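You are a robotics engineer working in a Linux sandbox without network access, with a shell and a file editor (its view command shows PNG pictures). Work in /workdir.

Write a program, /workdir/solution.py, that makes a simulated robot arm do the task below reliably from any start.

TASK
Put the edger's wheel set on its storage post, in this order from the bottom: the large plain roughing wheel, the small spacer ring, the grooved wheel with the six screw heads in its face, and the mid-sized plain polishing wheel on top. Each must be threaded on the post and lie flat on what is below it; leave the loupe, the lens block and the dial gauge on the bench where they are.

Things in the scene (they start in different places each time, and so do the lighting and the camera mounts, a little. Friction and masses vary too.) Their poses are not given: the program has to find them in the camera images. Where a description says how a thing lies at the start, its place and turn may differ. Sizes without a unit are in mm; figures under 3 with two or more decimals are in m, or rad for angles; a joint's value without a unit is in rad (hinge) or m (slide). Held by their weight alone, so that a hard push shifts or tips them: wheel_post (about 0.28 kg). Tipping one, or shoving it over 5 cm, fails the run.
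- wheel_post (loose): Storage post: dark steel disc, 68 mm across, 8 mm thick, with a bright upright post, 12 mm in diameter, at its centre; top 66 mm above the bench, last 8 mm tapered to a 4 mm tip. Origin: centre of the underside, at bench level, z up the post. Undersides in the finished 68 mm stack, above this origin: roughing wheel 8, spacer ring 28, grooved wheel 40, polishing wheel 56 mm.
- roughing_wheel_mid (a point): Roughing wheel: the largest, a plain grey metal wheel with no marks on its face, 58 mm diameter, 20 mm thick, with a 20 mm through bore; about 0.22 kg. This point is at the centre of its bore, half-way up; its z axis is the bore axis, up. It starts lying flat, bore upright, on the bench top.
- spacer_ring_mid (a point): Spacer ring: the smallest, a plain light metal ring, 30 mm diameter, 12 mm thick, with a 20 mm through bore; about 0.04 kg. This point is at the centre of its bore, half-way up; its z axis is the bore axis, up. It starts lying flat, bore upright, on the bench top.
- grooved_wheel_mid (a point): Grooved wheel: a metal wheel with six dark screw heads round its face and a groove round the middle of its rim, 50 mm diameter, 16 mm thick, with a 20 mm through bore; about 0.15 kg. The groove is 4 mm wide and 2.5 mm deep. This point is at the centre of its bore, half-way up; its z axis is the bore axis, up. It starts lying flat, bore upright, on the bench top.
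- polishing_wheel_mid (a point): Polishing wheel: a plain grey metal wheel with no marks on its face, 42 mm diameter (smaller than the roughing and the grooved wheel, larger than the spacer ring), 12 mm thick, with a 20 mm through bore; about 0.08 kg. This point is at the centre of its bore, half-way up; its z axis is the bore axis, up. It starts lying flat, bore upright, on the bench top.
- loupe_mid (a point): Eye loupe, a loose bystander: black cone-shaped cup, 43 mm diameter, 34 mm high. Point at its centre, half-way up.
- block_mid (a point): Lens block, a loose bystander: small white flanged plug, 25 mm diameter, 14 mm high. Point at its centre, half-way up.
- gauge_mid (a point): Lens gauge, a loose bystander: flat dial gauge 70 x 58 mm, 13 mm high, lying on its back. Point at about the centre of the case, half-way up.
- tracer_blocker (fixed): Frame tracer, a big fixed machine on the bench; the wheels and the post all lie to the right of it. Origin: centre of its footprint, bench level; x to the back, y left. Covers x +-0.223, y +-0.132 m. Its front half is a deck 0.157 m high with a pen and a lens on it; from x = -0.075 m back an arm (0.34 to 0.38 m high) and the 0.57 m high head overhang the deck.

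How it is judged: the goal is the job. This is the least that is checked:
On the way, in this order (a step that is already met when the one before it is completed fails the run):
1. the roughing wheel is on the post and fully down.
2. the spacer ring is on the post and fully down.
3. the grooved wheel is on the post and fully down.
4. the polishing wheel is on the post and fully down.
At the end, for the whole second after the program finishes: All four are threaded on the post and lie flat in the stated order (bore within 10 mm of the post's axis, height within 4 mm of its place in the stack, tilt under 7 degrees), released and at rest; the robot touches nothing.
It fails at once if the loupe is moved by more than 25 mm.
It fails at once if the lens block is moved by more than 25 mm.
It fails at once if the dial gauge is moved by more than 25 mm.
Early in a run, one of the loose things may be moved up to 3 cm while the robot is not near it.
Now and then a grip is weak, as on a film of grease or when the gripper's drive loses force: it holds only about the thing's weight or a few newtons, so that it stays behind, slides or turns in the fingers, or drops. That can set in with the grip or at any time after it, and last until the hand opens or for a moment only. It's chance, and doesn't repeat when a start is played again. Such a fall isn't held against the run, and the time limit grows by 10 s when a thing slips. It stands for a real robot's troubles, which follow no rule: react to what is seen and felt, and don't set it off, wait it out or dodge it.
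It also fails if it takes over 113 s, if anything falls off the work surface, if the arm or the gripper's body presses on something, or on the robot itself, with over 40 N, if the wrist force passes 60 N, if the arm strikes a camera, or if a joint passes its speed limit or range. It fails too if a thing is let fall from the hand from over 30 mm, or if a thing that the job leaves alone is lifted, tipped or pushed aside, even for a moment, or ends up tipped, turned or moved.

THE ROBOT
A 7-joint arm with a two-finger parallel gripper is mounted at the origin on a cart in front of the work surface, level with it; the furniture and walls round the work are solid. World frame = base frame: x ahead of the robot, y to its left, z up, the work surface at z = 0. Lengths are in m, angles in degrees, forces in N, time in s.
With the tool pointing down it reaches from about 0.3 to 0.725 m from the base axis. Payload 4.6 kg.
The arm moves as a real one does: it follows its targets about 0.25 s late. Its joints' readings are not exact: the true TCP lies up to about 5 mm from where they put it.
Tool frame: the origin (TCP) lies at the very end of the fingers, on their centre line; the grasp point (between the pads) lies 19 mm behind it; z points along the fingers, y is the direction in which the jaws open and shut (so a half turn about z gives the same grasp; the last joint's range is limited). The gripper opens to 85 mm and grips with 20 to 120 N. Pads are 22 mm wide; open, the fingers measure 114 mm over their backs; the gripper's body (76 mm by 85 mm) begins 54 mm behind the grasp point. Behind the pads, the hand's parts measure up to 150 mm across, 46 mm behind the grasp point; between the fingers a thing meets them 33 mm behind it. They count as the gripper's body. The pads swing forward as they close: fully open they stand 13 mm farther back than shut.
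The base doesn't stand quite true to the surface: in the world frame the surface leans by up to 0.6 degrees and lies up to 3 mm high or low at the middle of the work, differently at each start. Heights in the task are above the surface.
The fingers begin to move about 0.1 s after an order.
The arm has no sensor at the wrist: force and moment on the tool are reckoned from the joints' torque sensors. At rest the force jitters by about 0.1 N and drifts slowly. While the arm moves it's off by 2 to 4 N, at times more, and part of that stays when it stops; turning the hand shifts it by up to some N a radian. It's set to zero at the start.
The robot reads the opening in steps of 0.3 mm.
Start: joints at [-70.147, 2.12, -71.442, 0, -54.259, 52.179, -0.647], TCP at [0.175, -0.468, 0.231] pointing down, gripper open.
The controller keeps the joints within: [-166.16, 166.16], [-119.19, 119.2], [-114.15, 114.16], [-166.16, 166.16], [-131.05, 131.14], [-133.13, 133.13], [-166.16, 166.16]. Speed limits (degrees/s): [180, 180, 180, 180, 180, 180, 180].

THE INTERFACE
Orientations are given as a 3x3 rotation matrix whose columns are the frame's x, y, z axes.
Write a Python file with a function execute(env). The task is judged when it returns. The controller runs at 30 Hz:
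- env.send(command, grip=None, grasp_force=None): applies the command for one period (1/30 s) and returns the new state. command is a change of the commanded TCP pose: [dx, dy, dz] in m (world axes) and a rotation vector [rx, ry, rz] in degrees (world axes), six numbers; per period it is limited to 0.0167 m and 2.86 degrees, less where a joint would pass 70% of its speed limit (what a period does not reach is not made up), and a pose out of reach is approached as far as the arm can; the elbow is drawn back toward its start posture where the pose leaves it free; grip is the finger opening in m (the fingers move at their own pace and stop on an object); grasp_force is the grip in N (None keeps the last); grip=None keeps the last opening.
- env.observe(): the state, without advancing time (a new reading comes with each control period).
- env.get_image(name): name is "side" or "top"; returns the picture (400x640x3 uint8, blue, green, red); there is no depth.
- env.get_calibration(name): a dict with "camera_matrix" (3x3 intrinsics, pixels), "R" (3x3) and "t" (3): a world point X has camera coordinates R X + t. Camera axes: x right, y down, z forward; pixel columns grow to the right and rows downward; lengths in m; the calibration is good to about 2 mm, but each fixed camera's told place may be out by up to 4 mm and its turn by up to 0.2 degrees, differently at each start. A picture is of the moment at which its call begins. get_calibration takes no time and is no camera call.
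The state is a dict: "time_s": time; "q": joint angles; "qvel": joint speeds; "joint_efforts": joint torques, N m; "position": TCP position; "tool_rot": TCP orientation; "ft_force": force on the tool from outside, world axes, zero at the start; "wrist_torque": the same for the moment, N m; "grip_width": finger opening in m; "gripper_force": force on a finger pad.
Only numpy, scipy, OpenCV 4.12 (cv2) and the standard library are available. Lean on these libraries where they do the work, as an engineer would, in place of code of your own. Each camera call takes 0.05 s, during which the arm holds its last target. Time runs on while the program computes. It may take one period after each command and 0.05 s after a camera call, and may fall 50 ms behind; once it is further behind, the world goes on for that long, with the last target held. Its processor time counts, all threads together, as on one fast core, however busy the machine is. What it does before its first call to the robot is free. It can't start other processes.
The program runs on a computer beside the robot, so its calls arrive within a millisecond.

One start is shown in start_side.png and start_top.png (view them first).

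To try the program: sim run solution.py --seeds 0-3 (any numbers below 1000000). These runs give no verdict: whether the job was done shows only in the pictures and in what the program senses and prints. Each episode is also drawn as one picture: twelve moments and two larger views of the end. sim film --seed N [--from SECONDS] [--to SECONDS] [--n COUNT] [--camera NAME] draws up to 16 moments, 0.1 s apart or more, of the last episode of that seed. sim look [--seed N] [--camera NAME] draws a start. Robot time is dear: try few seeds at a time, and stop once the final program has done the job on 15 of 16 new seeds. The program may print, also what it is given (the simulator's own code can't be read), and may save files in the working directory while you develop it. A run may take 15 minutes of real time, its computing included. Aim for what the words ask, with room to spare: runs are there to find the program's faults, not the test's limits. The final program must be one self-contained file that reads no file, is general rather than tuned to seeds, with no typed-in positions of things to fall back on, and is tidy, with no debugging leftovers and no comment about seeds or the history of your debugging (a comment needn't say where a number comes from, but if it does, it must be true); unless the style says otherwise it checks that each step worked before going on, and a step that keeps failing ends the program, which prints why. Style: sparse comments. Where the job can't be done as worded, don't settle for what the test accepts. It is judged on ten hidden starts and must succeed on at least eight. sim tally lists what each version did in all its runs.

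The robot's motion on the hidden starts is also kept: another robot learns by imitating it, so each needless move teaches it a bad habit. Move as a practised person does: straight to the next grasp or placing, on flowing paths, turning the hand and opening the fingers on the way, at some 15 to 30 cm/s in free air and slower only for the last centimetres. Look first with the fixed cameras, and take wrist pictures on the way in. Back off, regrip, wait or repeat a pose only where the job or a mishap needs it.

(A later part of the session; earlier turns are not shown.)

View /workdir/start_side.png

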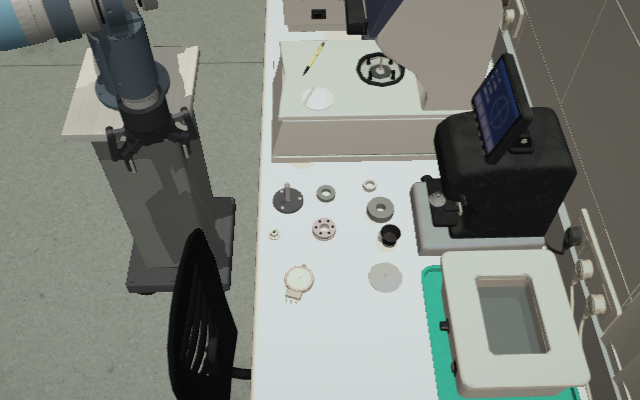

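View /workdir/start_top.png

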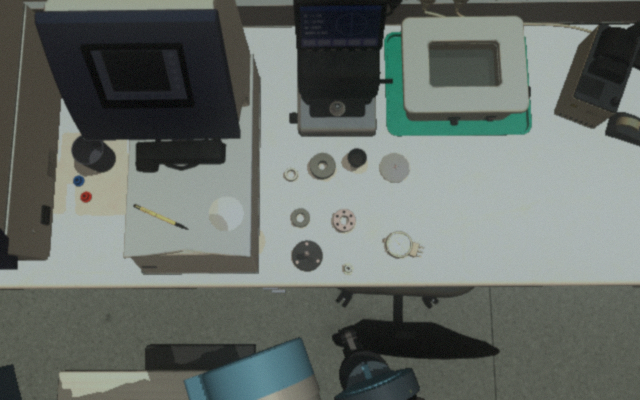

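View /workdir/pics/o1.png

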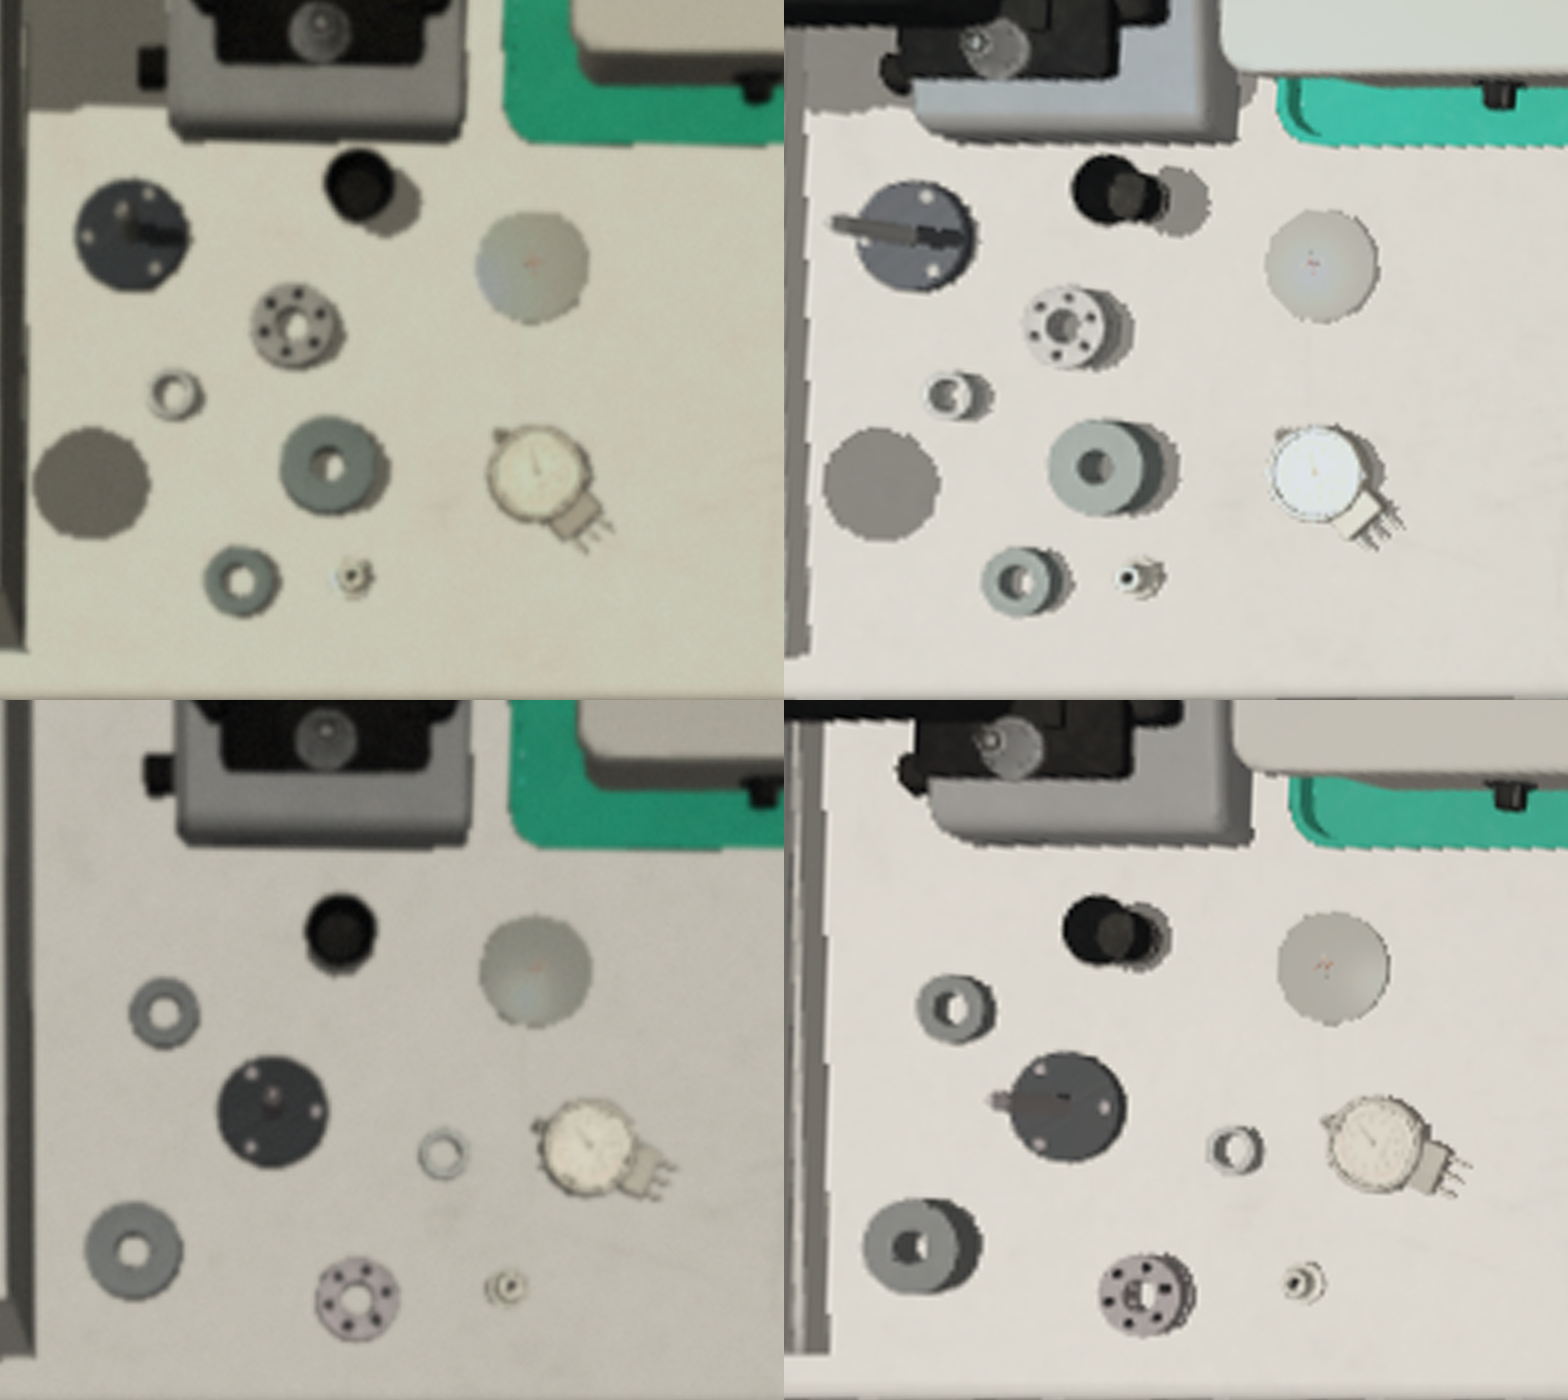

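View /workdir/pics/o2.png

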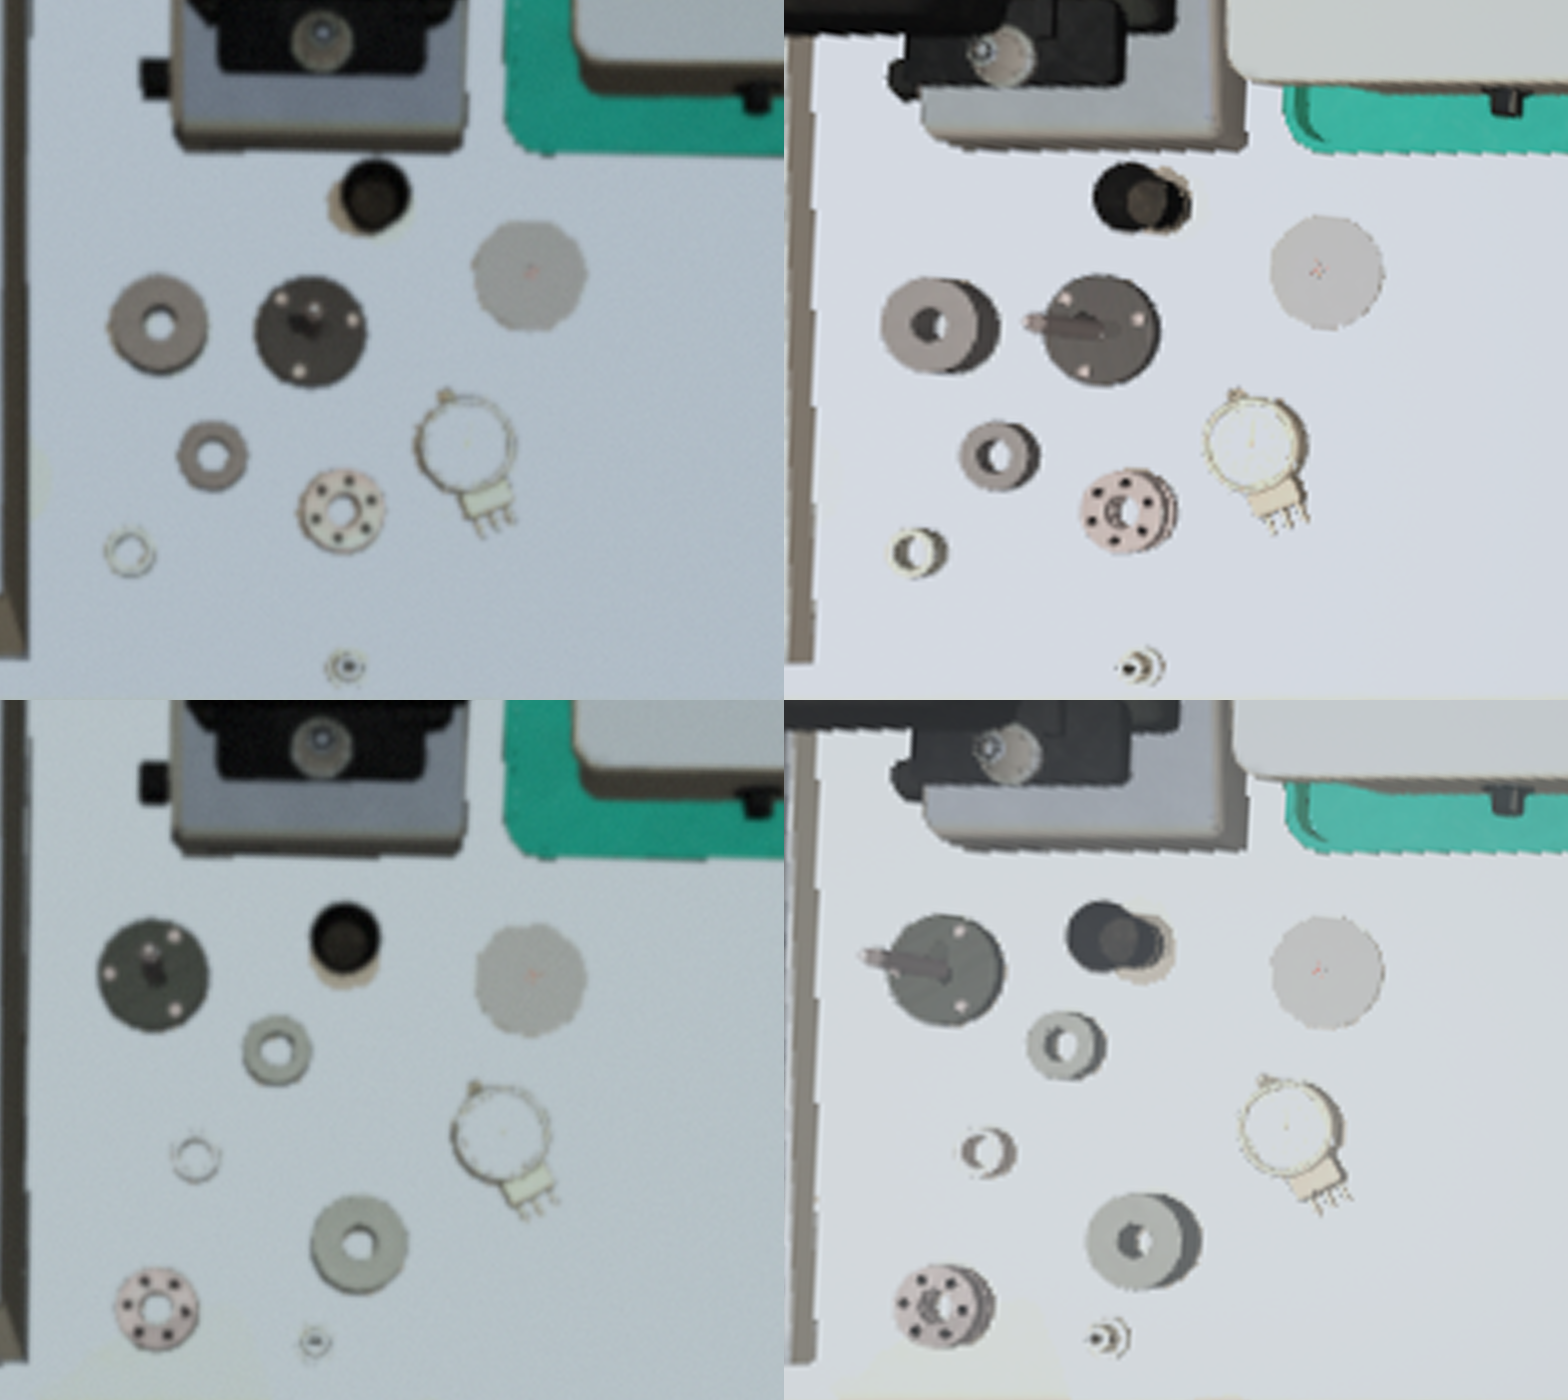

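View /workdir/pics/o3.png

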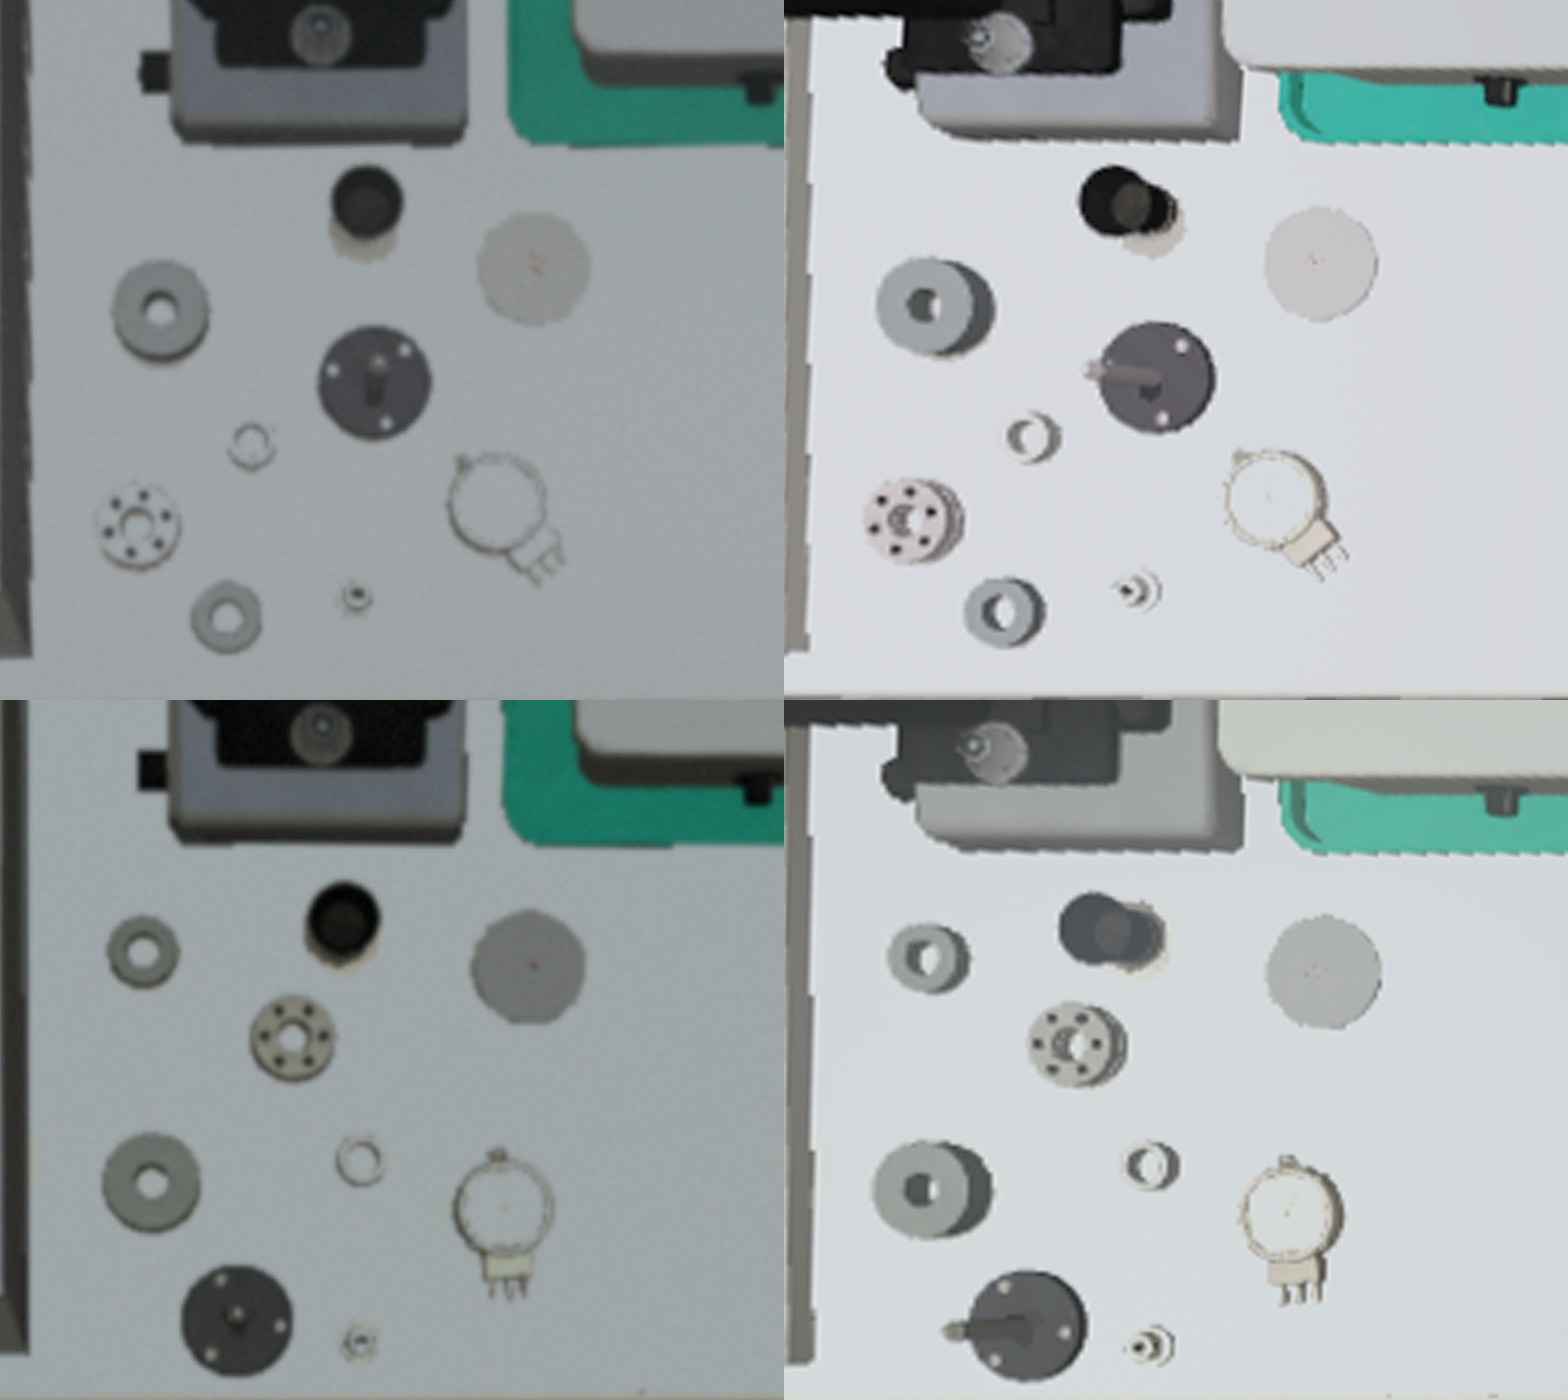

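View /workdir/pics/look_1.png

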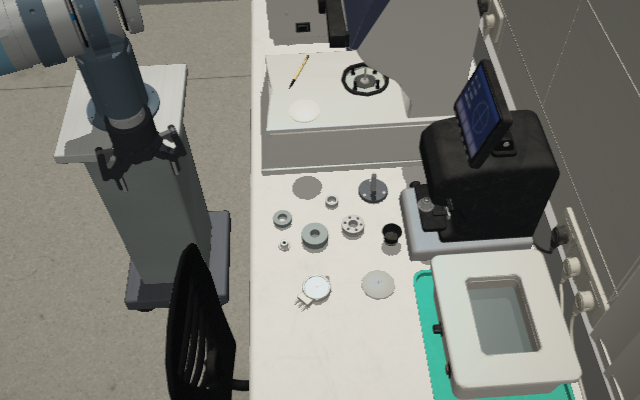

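```bash
cd /workdir; cat > crop.py <<'E'
import pickle,glob,cv2,numpy as np
fs=sorted(glob.glob('data/s*.pkl'),key=lambda f:int(f.split('_')[1][:-4]))
d=pickle.load(open(fs[2],'rb'))
a=cv2.resize(d['side'][0][150:320,240:440],None,fx=7,fy=7,interpolation=cv2.INTER_CUBIC)
cv2.imwrite('pics/c.png',a)
a=cv2.resize(d['side'][0][0:200,50:250],None,fx=5,fy=5,interpolation=cv2.INTER_CUBIC)
cv2.imwrite('pics/c2.png',a)
E
python3 crop.py
```

View /workdir/pics/c.png

View /workdir/pics/c2.png

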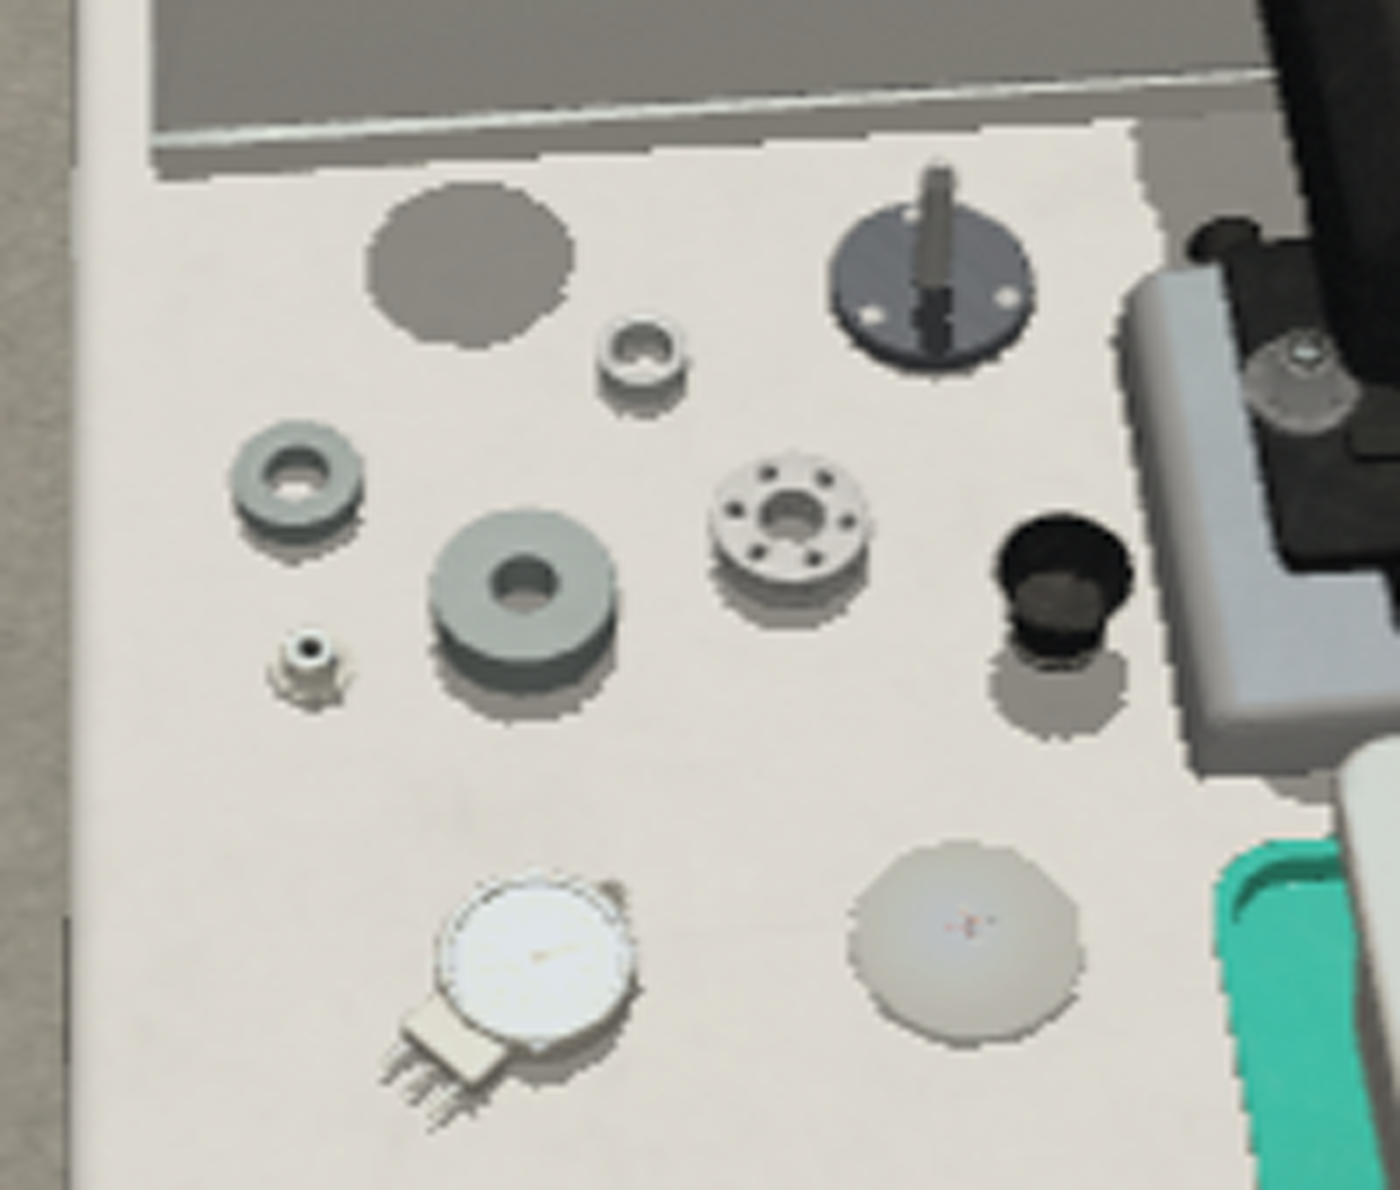

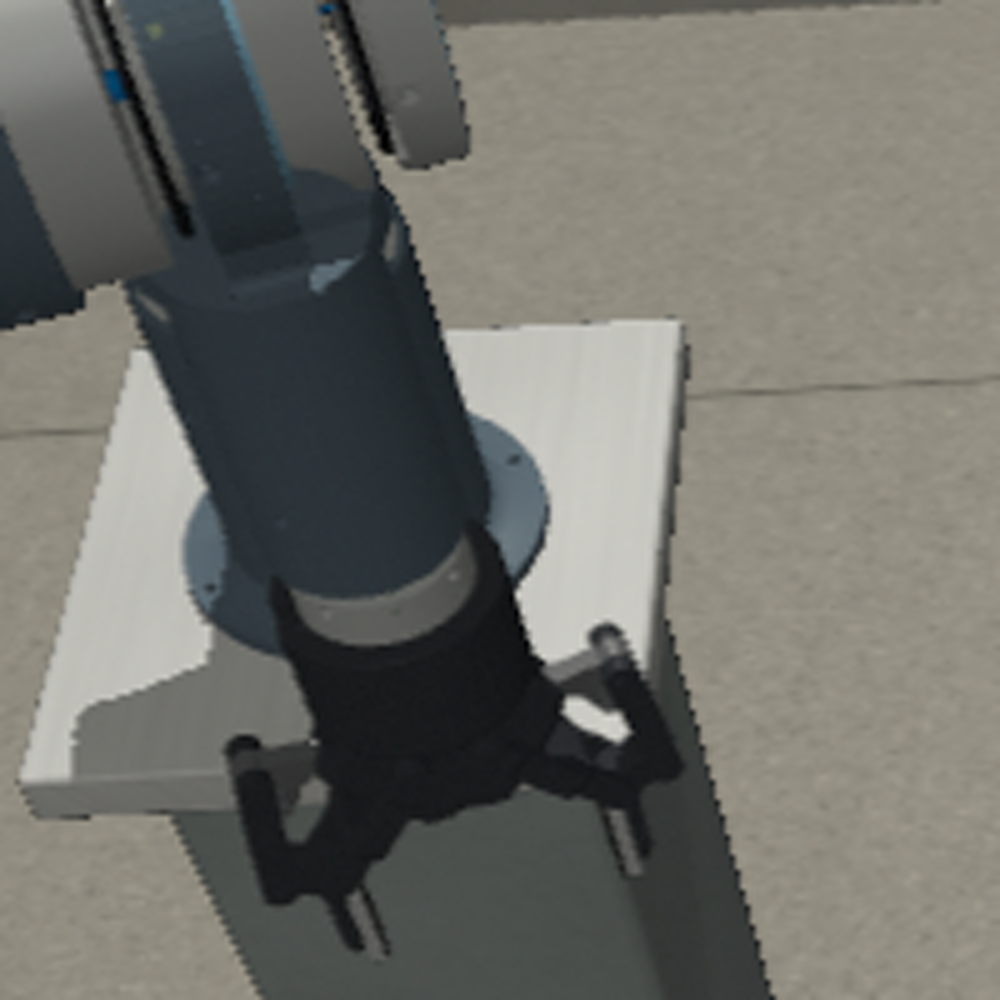

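```bash
cd /workdir; cat > vis.py <<'E'
import cv2
import numpy as np

cv2.setNumThreads(1)
BORE = 0.010
# Visible edges of each thing: (radius, height, arc, weight). "near" and "far" are the halves toward and away from the camera.
def wheel_edges(r, h):
    return [(r, h, "all", 1.0), (BORE, h, "all", 0.8), (r, 0.0, "near", 0.3)]
SHAPES = {
 'rough': wheel_edges(.029,.020), 'spacer': wheel_edges(.015,.012), 'groove': wheel_edges(.025,.016), 'polish': wheel_edges(.021,.012),
 'post': [(.034,.008,'far',1),(.034,.008,'near',.5),(.034,0,'near',.5)],
 'loupe': [(.0215,.034,'all',1)], 'gauge': [(.028,.013,'all',1)],
 'block': [(.0125,.003,'near',.7),(.004,.014,'all',1)],
}
class View:
    def __init__(self, image, cal):
        self.image = np.asarray(image, np.float32)
        self.P = cal["camera_matrix"] @ np.column_stack([cal["R"], cal["t"]])
        self.eye = -cal["R"].T @ cal["t"]

    def plan(self, centre, z, n, res):
        """The plane at height z as a (2n+1)-square picture: columns along x, rows along y."""
        grid = np.array([[res, 0, centre[0] - n * res], [0, res, centre[1] - n * res], [0, 0, z], [0, 0, 1]])
        return cv2.warpPerspective(self.image, self.P @ grid, (2 * n + 1, 2 * n + 1),
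                                   flags=cv2.INTER_LINEAR | cv2.WARP_INVERSE_MAP, borderMode=cv2.BORDER_REPLICATE)

    def edges(self, centre, z, n, res):
        im = cv2.GaussianBlur(self.plan(centre, z, n, res), (0, 0), 0.001 / res)
        gx = cv2.Sobel(im, cv2.CV_32F, 1, 0, scale=0.001 / res / 8)
        gy = cv2.Sobel(im, cv2.CV_32F, 0, 1, scale=0.001 / res / 8)
        mean = np.full((1, 3), 1 / 3, np.float32)
        xx, yy, xy = (cv2.transform(a, mean) for a in (gx * gx, gy * gy, gx * gy))
        k = 2 * round(0.002 / res) + 1
        norm = cv2.dilate(xx + yy, np.ones((k, k), np.uint8)) + 2.0 ** 2
        return np.dstack([(xx - yy) / norm, 2 * xy / norm])

    def match(self, shape, centre, base, reach, res=0.001):
        top = max(e[1] for e in shape)
        z = base + top
        lean = (self.eye[:2] - centre) / (self.eye[2] - z)
        m = int(np.ceil(max(r + (top - h) * np.linalg.norm(lean) for r, h, _, _ in shape) / res)) + 2
        kernel = np.zeros((2 * m + 1, 2 * m + 1, 2), np.float32)
        total = 0
        for r, h, arc, w in shape:
            a = np.linspace(0, 2 * np.pi, 120, endpoint=False)
            u = np.column_stack([np.cos(a), np.sin(a)])
            if arc != 'all':
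                keep = (u @ lean > 0) == (arc == 'near')
                a, u = a[keep], u[keep]
            p = (r * u + (top - h) * lean) / res + m
            i = np.floor(p).astype(int); f = p - i
            val = np.column_stack([np.cos(2 * a), np.sin(2 * a)]) * w / len(a)
            for dx in (0, 1):
                for dy in (0, 1):
                    np.add.at(kernel, (i[:, 1] + dy, i[:, 0] + dx), val * (abs(1 - dx - f[:, :1]) * abs(1 - dy - f[:, 1:])))
            total += w
        n = round(reach / res)
        return cv2.matchTemplate(self.edges(centre, z, n + m, res), kernel / total, cv2.TM_CCORR)

def peak(s, centre, res):
    n = s.shape[0] // 2
    j, i = np.unravel_index(np.argmax(s), s.shape)
    p = np.array([i, j], float)
    if 0 < i < 2*n and 0 < j < 2*n:
        for k, (a, b, c) in enumerate((s[j, i-1:i+2], s[j-1:j+2, i])):
            p[k] += np.clip(0.5 * (a - c) / min(a - 2*b + c, -1e-6), -.5, .5)
    return centre + (p - n) * res, float(s[j, i])
E
cat > t1.py <<'E'
import pickle,glob,time
from vis import *
fs=sorted(glob.glob('data/s*.pkl'),key=lambda f:int(f.split('_')[1][:-4]))
C=np.array([.51,-.46]);res=.0015
for f in fs:
    d=pickle.load(open(f,'rb'));print(f)
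    V={c:View(np.mean(d[c][:2],0),d[c+'_cal']) for c in('top','side')}
    t=time.process_time()
    for k,sh in SHAPES.items():
        S={c:v.match(sh,C,0,.19,res) for c,v in V.items()}
        s=S['side']+cv2.dilate(S['top'],np.ones((13,13)))
        p,sc=peak(s,C,res)
        n=s.shape[0]//2;q=((p-C)/res+n).round().astype(int)
        cv2.circle(s,tuple(map(int,q)),12,0,-1);p2,sc2=peak(s,C,res)
        a,sa=peak(V['side'].match(sh,p,0,.006),p,.001);b,sb=peak(V['top'].match(sh,p,0,.012),p,.001)
        print('  %-7s'%k,(a*1e3).round(1),'%.2f %.2f'%(sa,sb),((b-a)*1e3).round(1),'| %.2f next %.2f'%(sc,sc2),(p2*1e3).round())
    print(time.process_time()-t)
E
python3 t1.py
```

```text
data/s0_874.pkl
  rough   [ 497.6 -333.5] 0.71 0.53 [ 6.1 -3. ] | 1.21 next 0.63 [ 509. -350.]
  spacer  [ 376.4 -383.7] 0.41 0.47 [ 3.8 -6.9] | 0.89 next 0.70 [ 569. -424.]
  groove  [ 604.2 -337.1] 0.57 0.49 [ 6.6 -3.6] | 1.03 next 0.70 [ 498. -329.]
  polish  [ 569.3 -417.9] 0.62 0.65 [ 4.1 -3.7] | 1.30 next 0.85 [ 627. -485.]
  post    [ 494.3 -488.7] 0.56 0.84 [ 4.9 -1.3] | 1.41 next 1.18 [ 586. -572.]
  loupe   [ 623.1 -489.1] 0.67 0.80 [ 4.9 -3. ] | 1.44 next 1.08 [ 565. -430.]
  gauge   [ 498.  -327.9] 0.69 0.64 [ 7.3 -7.9] | 1.36 next 1.15 [ 496. -347.]
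  block   [ 593.  -321.1] 0.41 0.42 [ 7.2 -6.4] | 0.82 next 0.82 [ 599. -352.]
1.031072365
data/s0_875.pkl
  rough   [ 548.5 -354.9] 0.58 0.49 [-5.   8.4] | 1.18 next 0.67 [ 551. -336.]
  spacer  [ 502.5 -507.8] 0.52 0.63 [-8.  10.2] | 1.10 next 0.72 [ 449. -422.]
  groove  [ 561.8 -441.7] 0.53 0.51 [-5.   8.1] | 1.03 next 0.67 [ 549. -352.]
  polish  [ 448.4 -416. ] 0.53 0.74 [-5.8  8.3] | 1.32 next 0.93 [ 623. -487.]
  post    [ 382.4 -348.9] 0.53 0.88 [-5.2 10. ] | 1.38 next 1.03 [ 590. -572.]
  loupe   [ 619.8 -500.3] 0.68 0.79 [-5.5  9.4] | 1.48 next 0.91 [ 431. -399.]
  gauge   [ 549.1 -349.7] 0.71 0.60 [-3.6  2.7] | 1.32 next 1.02 [ 468. -590.]
  block   [ 390.7 -464.5] 0.41 0.42 [-5.5  8.7] | 0.90 next 0.88 [ 560. -445.]
1.1021650950000002
data/s2_927.pkl
  rough   [ 469.7 -443.2] 0.65 0.48 [ 0.4 -2.1] | 1.16 next 0.75 [ 554. -424.]
  spacer  [ 512.8 -348. ] 0.44 0.53 [-0.1 -9. ] | 0.97 next 0.73 [ 403. -395.]
  groove  [ 554. -421.] 0.58 0.48 [ 0.7 -3.3] | 1.09 next 0.68 [ 470. -441.]
  polish  [ 401.1 -390. ] 0.59 0.53 [-0.4 -6.6] | 1.13 next 0.81 [ 636. -457.]
  post    [ 608.9 -324.7] 0.55 0.83 [ 1.  -3.9] | 1.42 next 1.36 [ 460. -305.]
  loupe   [ 632.3 -461.1] 0.71 0.78 [-0.1 -3.4] | 1.46 next 1.18 [ 402. -405.]
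  gauge   [ 469.8 -438.4] 0.68 0.56 [ 2.5 -7.2] | 1.25 next 0.99 [ 553. -426.]
  block   [ 587.3 -342.3] 0.38 0.51 [ 1.  -0.5] | 0.90 next 0.86 [ 403. -459.]
0.9896967810000001
data/s2_929.pkl
  rough   [ 421.8 -333.2] 0.56 0.64 [-3.5  2.5] | 1.22 next 0.66 [ 408. -321.]
  spacer  [ 480.2 -517.9] 0.48 0.51 [-4.7  2.9] | 1.02 next 0.67 [ 564. -357.]
  groove  [ 392.9 -466.4] 0.54 0.49 [-3.5  2.9] | 1.01 next 0.69 [ 610. -451.]
  polish  [ 564.8 -350.7] 0.55 0.68 [-3.2  2.1] | 1.28 next 0.91 [ 611. -451.]
  post    [ 506.2 -418. ] 0.54 0.82 [-2.6  4.5] | 1.38 next 1.28 [ 590. -578.]
  loupe   [ 607.8 -455.2] 0.64 0.77 [-2.7  1.8] | 1.45 next 0.96 [ 564. -357.]
  gauge   [ 421.9 -327.7] 0.73 0.52 [-4.2 -3.7] | 1.28 next 0.97 [ 484. -604.]
  block   [ 397.  -480.8] 0.51 0.39 [11.3 11.2] | 0.90 next 0.83 [ 400. -558.]
1.2199928740000003
data/s2_930.pkl
  rough   [ 554.5 -344.7] 0.62 0.52 [ 0.7 -0.3] | 1.23 next 0.63 [ 443. -459.]
  spacer  [ 418.5 -326.1] 0.40 0.43 [-2.2 -2.4] | 0.88 next 0.75 [ 628. -472.]
  groove  [ 443.  -455.7] 0.53 0.41 [ 1.  -1.3] | 0.95 next 0.68 [ 555. -337.]
  polish  [ 476.4 -376.6] 0.58 0.68 [-0.2 -0.8] | 1.29 next 0.91 [ 630. -467.]
  post    [ 552.3 -438. ] 0.55 0.83 [-0.6  1.8] | 1.42 next 1.20 [ 587. -574.]
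  loupe   [ 627.9 -474. ] 0.70 0.76 [-2.   0.5] | 1.45 next 0.94 [ 473. -382.]
  gauge   [ 555.1 -339.1] 0.64 0.55 [ 2.1 -5.4] | 1.26 next 1.03 [ 443. -460.]
  block   [ 349.2 -460.1] 0.39 0.41 [1.3 1.3] | 0.82 next 0.80 [ 449. -470.]
0.8817364860000003
data/s2_931.pkl
  rough   [ 425.6 -466. ] 0.64 0.51 [-2.6  1.1] | 1.18 next 0.55 [ 410. -455.]
  spacer  [ 479.3 -367.3] 0.40 0.46 [-5.8 -0.1] | 0.81 next 0.77 [ 542. -423.]
  groove  [ 386.5 -344.2] 0.50 0.43 [-2.5 -1. ] | 0.99 next 0.66 [ 543. -420.]
  polish  [ 543.  -416.6] 0.57 0.57 [-4.   0.8] | 1.19 next 0.95 [ 600. -459.]
  post    [ 588.3 -344.3] 0.53 0.83 [-2.6  2.6] | 1.41 next 1.15 [ 587. -575.]
  loupe   [ 604.7 -456.9] 0.69 0.83 [-3.5  1.1] | 1.55 next 0.89 [ 541. -421.]
  gauge   [ 425.5 -461.6] 0.64 0.57 [-0.1 -4.8] | 1.24 next 0.97 [ 494. -559.]
  block   [ 384.2 -359.7] 0.43 0.34 [-1.7 -1.2] | 0.82 next 0.82 [ 566. -359.]
1.0431597400000001
data/s4_962.pkl
  rough   [ 565.9 -341.6] 0.61 0.57 [-2.  -4.6] | 1.23 next 0.69 [ 554. -357.]
  spacer  [ 487.6 -401.9] 0.35 0.50 [-6.   1.2] | 0.85 next 0.72 [ 383. -386.]
  groove  [ 438.  -326.3] 0.50 0.31 [-7.3 -7.3] | 0.83 next 0.65 [ 383. -383.]
  polish  [ 382.7 -379.6] 0.60 0.56 [-4.  -6.2] | 1.13 next 0.84 [ 620. -466.]
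  post    [ 523.8 -471.7] 0.58 0.86 [-2.6 -2.9] | 1.43 next 1.06 [ 592. -570.]
  loupe   [ 625.4 -464.8] 0.68 0.87 [-2.9 -4.3] | 1.59 next 1.23 [ 383. -395.]
  gauge   [ 566.7 -336.1] 0.64 0.64 [ -0.8 -10.2] | 1.29 next 0.99 [ 452. -548.]
  block   [ 499.  -479.4] 0.41 0.48 [-3.1 -1.9] | 0.84 next 0.84 [ 396. -458.]
1.050782334
data/s6_965.pkl
  rough   [ 456.  -339.9] 0.60 0.57 [ 2.8 -1.2] | 1.24 next 0.64 [ 543. -428.]
  spacer  [ 470.4 -473.3] 0.41 0.47 [1.  7.4] | 0.91 next 0.75 [ 595. -340.]
  groove  [ 543.  -424.6] 0.55 0.46 [ 1.1 -0.5] | 1.05 next 0.64 [ 595. -339.]
  polish  [ 595.6 -333.9] 0.59 0.61 [ 2.3 -1.8] | 1.29 next 0.86 [ 610. -449.]
  post    [ 374.5 -393.6] 0.51 0.88 [3.4 1.6] | 1.40 next 1.27 [ 587. -572.]
  loupe   [ 608.9 -453.9] 0.68 0.81 [ 3.2 -1. ] | 1.50 next 0.98 [ 595. -342.]
  gauge   [ 456.3 -334.1] 0.68 0.52 [ 6.6 -6.9] | 1.23 next 1.07 [ 441. -553.]
  block   [ 543.3 -439.8] 0.45 0.42 [-9.6  5.8] | 0.87 next 0.79 [ 362. -466.]
1.0973787910000006
```

```bash
cd /workdir; python3 - <<'E'
s=open('vis.py').read()
a=s.index('def wheel_edges');b=s.index('class View')
s=s[:a]+'''def wheel_edges(r, h):
    return [(r, h, "near", -1, 1.0), (r, h, "far", 0, 0.7), (BORE, h, "far", 1, 0.7), (BORE, h, "near", 0, 0.3), (r, 0.0, "near", 1, 0.25)]
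SHAPES = {
 'post': [(.034,.008,'far',1,1),(.034,0,'near',1,1)],
 'rough': wheel_edges(.029,.020), 'groove': wheel_edges(.025,.016), 'polish': wheel_edges(.021,.012),
 'loupe': [(.0215,.034,'far',1,1),(.0215,.034,'near',1,.5)], 'spacer': wheel_edges(.015,.012), 'gauge': [(.028,.013,'near',-1,1),(.028,.013,'far',0,1)],
 'block': [(.0125,.0,'near',0,.4),(.003,.014,'all',1,1),(.007,.014,'near',-1,.6)],
}
'''+s[b:]
s=s.replace('''        return np.dstack([(xx - yy) / norm, 2 * xy / norm])''','''        root = np.sqrt(norm)
        return np.dstack([(xx - yy) / norm, 2 * xy / norm, cv2.transform(gx, mean) / root, cv2.transform(gy, mean) / root])''')
s=s.replace('for r, h, _, _ in shape','for r, h, *_ in shape').replace('2 * m + 1, 2), np','2 * m + 1, 4), np').replace('for r, h, arc, w in shape','for r, h, arc, sign, w in shape')
s=s.replace('''            val = np.column_stack([np.cos(2 * a), np.sin(2 * a)]) * w / len(a)''','''            if not self.oblique: sign = 0
            plain = 0.3 if sign else 1
            val = np.column_stack([plain * np.cos(2 * a), plain * np.sin(2 * a), 0.7 * sign * u]) * w / len(a)''')
s=s.replace('''@ cal["t"]
''','''@ cal["t"]
        self.oblique = cal["R"][2,2] > -0.92
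''')
open('vis.py','w').write(s)
E
cat > t1.py <<'E'
import pickle,glob,time
from vis import *
fs=sorted(glob.glob('data/s*.pkl'),key=lambda f:int(f.split('_')[1][:-4]))
C=np.array([.51,-.46]);res=.0015
for f in fs:
    d=pickle.load(open(f,'rb'));print(f)
    V={c:View(np.mean(d[c][:2],0),d[c+'_cal']) for c in('top','side')}
    t=time.process_time();found=[]
    for k,sh in SHAPES.items():
        S={c:v.match(sh,C,0,.19,res) for c,v in V.items()}
        s=S['side']+.5*cv2.dilate(S['top'],np.ones((15,15)))
        n=s.shape[0]//2;r=max(e[0] for e in sh)
        for q,rr in found: cv2.circle(s,tuple(map(int,((q-C)/res+n).round())),int((r+rr)/res),0,-1)
        p,sc=peak(s,C,res);found.append((p,r))
        q=((p-C)/res+n).round().astype(int)
        cv2.circle(s,tuple(map(int,q)),3,0,-1);p2,sc2=peak(s,C,res)
        a,sa=peak(V['side'].match(sh,p,0,.004),p,.001);b,sb=peak(V['top'].match(sh,p,0,.012),p,.001)
        print('  %-7s'%k,(a*1e3).round(1),'%.2f %.2f'%(sa,sb),((b-a)*1e3).round(1),'| %.2f next %.2f'%(sc,sc2),(p2*1e3).round())
    print(time.process_time()-t)
E
python3 t1.py
```

```text
data/s0_874.pkl
  post    [ 494.5 -487. ] 0.71 0.83 [ 5.1 -3.1] | 1.14 next 0.88 [ 587. -568.]
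  rough   [ 497.6 -333.5] 0.68 0.52 [ 2.5 -6.1] | 0.92 next 0.55 [ 493. -332.]
  groove  [ 604.2 -337. ] 0.58 0.49 [ 1.9 -5. ] | 0.82 next 0.60 [ 415. -560.]
  polish  [ 569.4 -417.8] 0.59 0.68 [ 3.4 -3.9] | 0.94 next 0.63 [ 565. -416.]
  loupe   [ 622.9 -489.7] 0.70 0.83 [ 4.8 -2.3] | 1.09 next 0.76 [ 620. -495.]
  spacer  [ 376.3 -383.7] 0.48 0.46 [ 3.6 -6.9] | 0.70 next 0.47 [ 382. -386.]
  gauge   [ 414.4 -555.5] 0.47 0.49 [ 6.2 -4.6] | 0.75 next 0.60 [ 410. -560.]
  block   [ 422.8 -469.8] 0.67 0.46 [ 5.8 -3.2] | 0.82 next 0.54 [ 423. -481.]
1.937346829
data/s0_875.pkl
  post    [ 382.  -345.6] 0.66 0.84 [-4.6  6.8] | 1.14 next 0.95 [ 590. -574.]
  rough   [ 548.5 -354.9] 0.61 0.53 [-9.1  9.3] | 0.92 next 0.55 [ 544. -357.]
  groove  [ 561.9 -441.8] 0.55 0.52 [-9.  10.2] | 0.81 next 0.52 [ 467. -595.]
  polish  [ 448.5 -415.8] 0.50 0.75 [-6.2  8.2] | 0.89 next 0.60 [ 453. -414.]
  loupe   [ 619.9 -500.6] 0.70 0.84 [-5.7  9.8] | 1.10 next 0.75 [ 622. -495.]
  spacer  [ 502.4 -507.8] 0.55 0.65 [-8.3 10.3] | 0.87 next 0.62 [ 500. -503.]
  gauge   [ 466.7 -590.2] 0.47 0.55 [-3.8  6.3] | 0.76 next 0.62 [ 469. -585.]
  block   [ 390.8 -463.9] 0.62 0.53 [-4.9  7.1] | 0.82 next 0.43 [ 426. -628.]
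1.7958903079999997
data/s2_927.pkl
  post    [ 609.  -324.1] 0.74 0.82 [ 1.4 -4.4] | 1.22 next 1.05 [ 460. -304.]
  rough   [ 469.7 -443.2] 0.65 0.48 [ 0.3 -1.9] | 0.92 next 0.53 [ 475. -441.]
  groove  [ 554.  -420.9] 0.61 0.48 [ 0.8 -3.1] | 0.86 next 0.60 [ 467. -574.]
  polish  [ 401.  -389.9] 0.60 0.56 [-0.7 -6.6] | 0.87 next 0.56 [ 406. -392.]
  loupe   [ 632.2 -461.4] 0.69 0.81 [-0.2 -3. ] | 1.09 next 0.76 [ 634. -467.]
  spacer  [ 512.8 -348. ] 0.49 0.54 [-0.6 -9.2] | 0.75 next 0.54 [ 515. -353.]
  gauge   [ 466.7 -569.3] 0.41 0.54 [-4.1  0. ] | 0.70 next 0.57 [ 461. -573.]
  block   [ 403.6 -458.7] 0.71 0.50 [ 1.  -1.7] | 0.95 next 0.45 [ 397. -466.]
1.9589226239999995
data/s2_929.pkl
  post    [ 506.3 -414.9] 0.63 0.80 [-2.2  1.5] | 1.08 next 0.93 [ 590. -574.]
  rough   [ 421.7 -333.2] 0.58 0.66 [-4.1  2.3] | 0.92 next 0.64 [ 427. -332.]
  groove  [ 393.  -466.5] 0.54 0.52 [-4.4  3.2] | 0.80 next 0.52 [ 484. -609.]
  polish  [ 564.9 -350.6] 0.53 0.71 [-3.8  1.9] | 0.92 next 0.61 [ 560. -348.]
  loupe   [ 607.7 -455.9] 0.67 0.81 [-2.5  2.4] | 1.07 next 0.82 [ 605. -461.]
  spacer  [ 480.2 -518. ] 0.51 0.54 [-4.8  3.1] | 0.79 next 0.56 [ 485. -521.]
  gauge   [ 484.2 -604.1] 0.48 0.46 [-0.7 -0.7] | 0.75 next 0.54 [ 487. -599.]
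  block   [ 400.3 -557.9] 0.66 0.50 [-2.1  2. ] | 0.79 next 0.46 [ 404. -567.]
2.0279685700000005
data/s2_930.pkl
  post    [ 552.4 -435.7] 0.70 0.79 [-0.2 -0.5] | 1.16 next 0.89 [ 587. -572.]
  rough   [ 554.5 -344.7] 0.65 0.57 [-3.1 -1.3] | 0.96 next 0.59 [ 550. -347.]
  groove  [ 443.  -455.8] 0.58 0.42 [-0.6 -1.8] | 0.77 next 0.59 [ 483. -536.]
  polish  [ 476.5 -376.6] 0.57 0.71 [-0.9 -0.9] | 0.94 next 0.59 [ 472. -378.]
  loupe   [ 627.8 -474.1] 0.67 0.79 [-2.1  0.6] | 1.05 next 0.84 [ 626. -479.]
  spacer  [ 418.6 -326.2] 0.49 0.46 [-2.3 -2.5] | 0.73 next 0.45 [ 424. -329.]
  gauge   [ 483.6 -531.2] 0.46 0.52 [-1.4 -1.1] | 0.75 next 0.61 [ 488. -533.]
  block   [ 349.1 -459.8] 0.69 0.47 [1.  0.9] | 0.83 next 0.50 [ 349. -470.]
1.8673287190000014
data/s2_931.pkl
  post    [ 588.9 -341.8] 0.69 0.81 [-2.5  0.2] | 1.17 next 0.88 [ 587. -571.]
  rough   [ 425.6 -466. ] 0.65 0.56 [-4.6  1.9] | 0.92 next 0.52 [ 421. -468.]
  groove  [ 386.5 -344.3] 0.54 0.46 [-3.3 -1. ] | 0.79 next 0.57 [ 493. -557.]
  polish  [ 543.  -416.6] 0.56 0.60 [-4.8  0.8] | 0.88 next 0.55 [ 548. -419.]
  loupe   [ 604.6 -457.4] 0.72 0.85 [-3.7  1.8] | 1.15 next 0.83 [ 602. -462.]
  spacer  [ 479.3 -367.3] 0.48 0.48 [-5.9 -0.1] | 0.68 next 0.45 [ 475. -369.]
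  gauge   [ 493.3 -551.9] 0.45 0.49 [-3.2 -0.9] | 0.72 next 0.61 [ 488. -555.]
  block   [ 367.2 -439.9] 0.66 0.36 [-1.8  0.8] | 0.77 next 0.46 [ 367. -450.]
1.9873265159999995
data/s4_962.pkl
  post    [ 524.1 -469.1] 0.69 0.85 [-2.5 -5.5] | 1.14 next 0.85 [ 526. -474.]
  rough   [ 566.  -341.6] 0.64 0.56 [-1.8 -4.5] | 0.95 next 0.57 [ 571. -344.]
  groove  [ 438.1 -326.4] 0.55 0.36 [-7.4 -6.9] | 0.75 next 0.59 [ 451. -547.]
  polish  [ 382.8 -379.6] 0.60 0.58 [-4.7 -6.4] | 0.87 next 0.56 [ 388. -381.]
  loupe   [ 625.2 -465.4] 0.70 0.89 [-2.9 -3.7] | 1.14 next 0.82 [ 628. -461.]
  spacer  [ 488.1 -394.4] 0.49 0.51 [-6.7 -6.3] | 0.71 next 0.46 [ 492. -396.]
  gauge   [ 451.3 -542.4] 0.42 0.50 [-7.7 -3.4] | 0.72 next 0.60 [ 446. -545.]
  block   [ 395.8 -458.2] 0.62 0.47 [-2.1 -6. ] | 0.83 next 0.49 [ 392. -468.]
2.0021923210000008
data/s6_965.pkl
  post    [ 374.2 -390.8] 0.68 0.86 [ 3.9 -1.1] | 1.15 next 0.98 [ 587. -569.]
  rough   [ 456.1 -339.9] 0.63 0.59 [ 1.5 -1.4] | 0.97 next 0.58 [ 461. -342.]
  groove  [ 543.1 -424.7] 0.57 0.53 [ 0.7 -0.4] | 0.82 next 0.58 [ 441. -558.]
  polish  [ 595.6 -333.9] 0.59 0.66 [ 1.7 -2. ] | 0.95 next 0.57 [ 601. -336.]
  loupe   [ 608.9 -454.2] 0.70 0.85 [ 3.2 -0.8] | 1.13 next 0.81 [ 607. -459.]
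  spacer  [ 470.8 -466.1] 0.46 0.47 [0.9 0.5] | 0.71 next 0.47 [ 466. -468.]
  gauge   [ 441.8 -552.9] 0.55 0.52 [ 2.6 -1.8] | 0.83 next 0.65 [ 437. -555.]
  block   [ 362.1 -465.8] 0.68 0.35 [ 3.9 -0.9] | 0.74 next 0.50 [ 364. -477.]
1.7641623919999976
```

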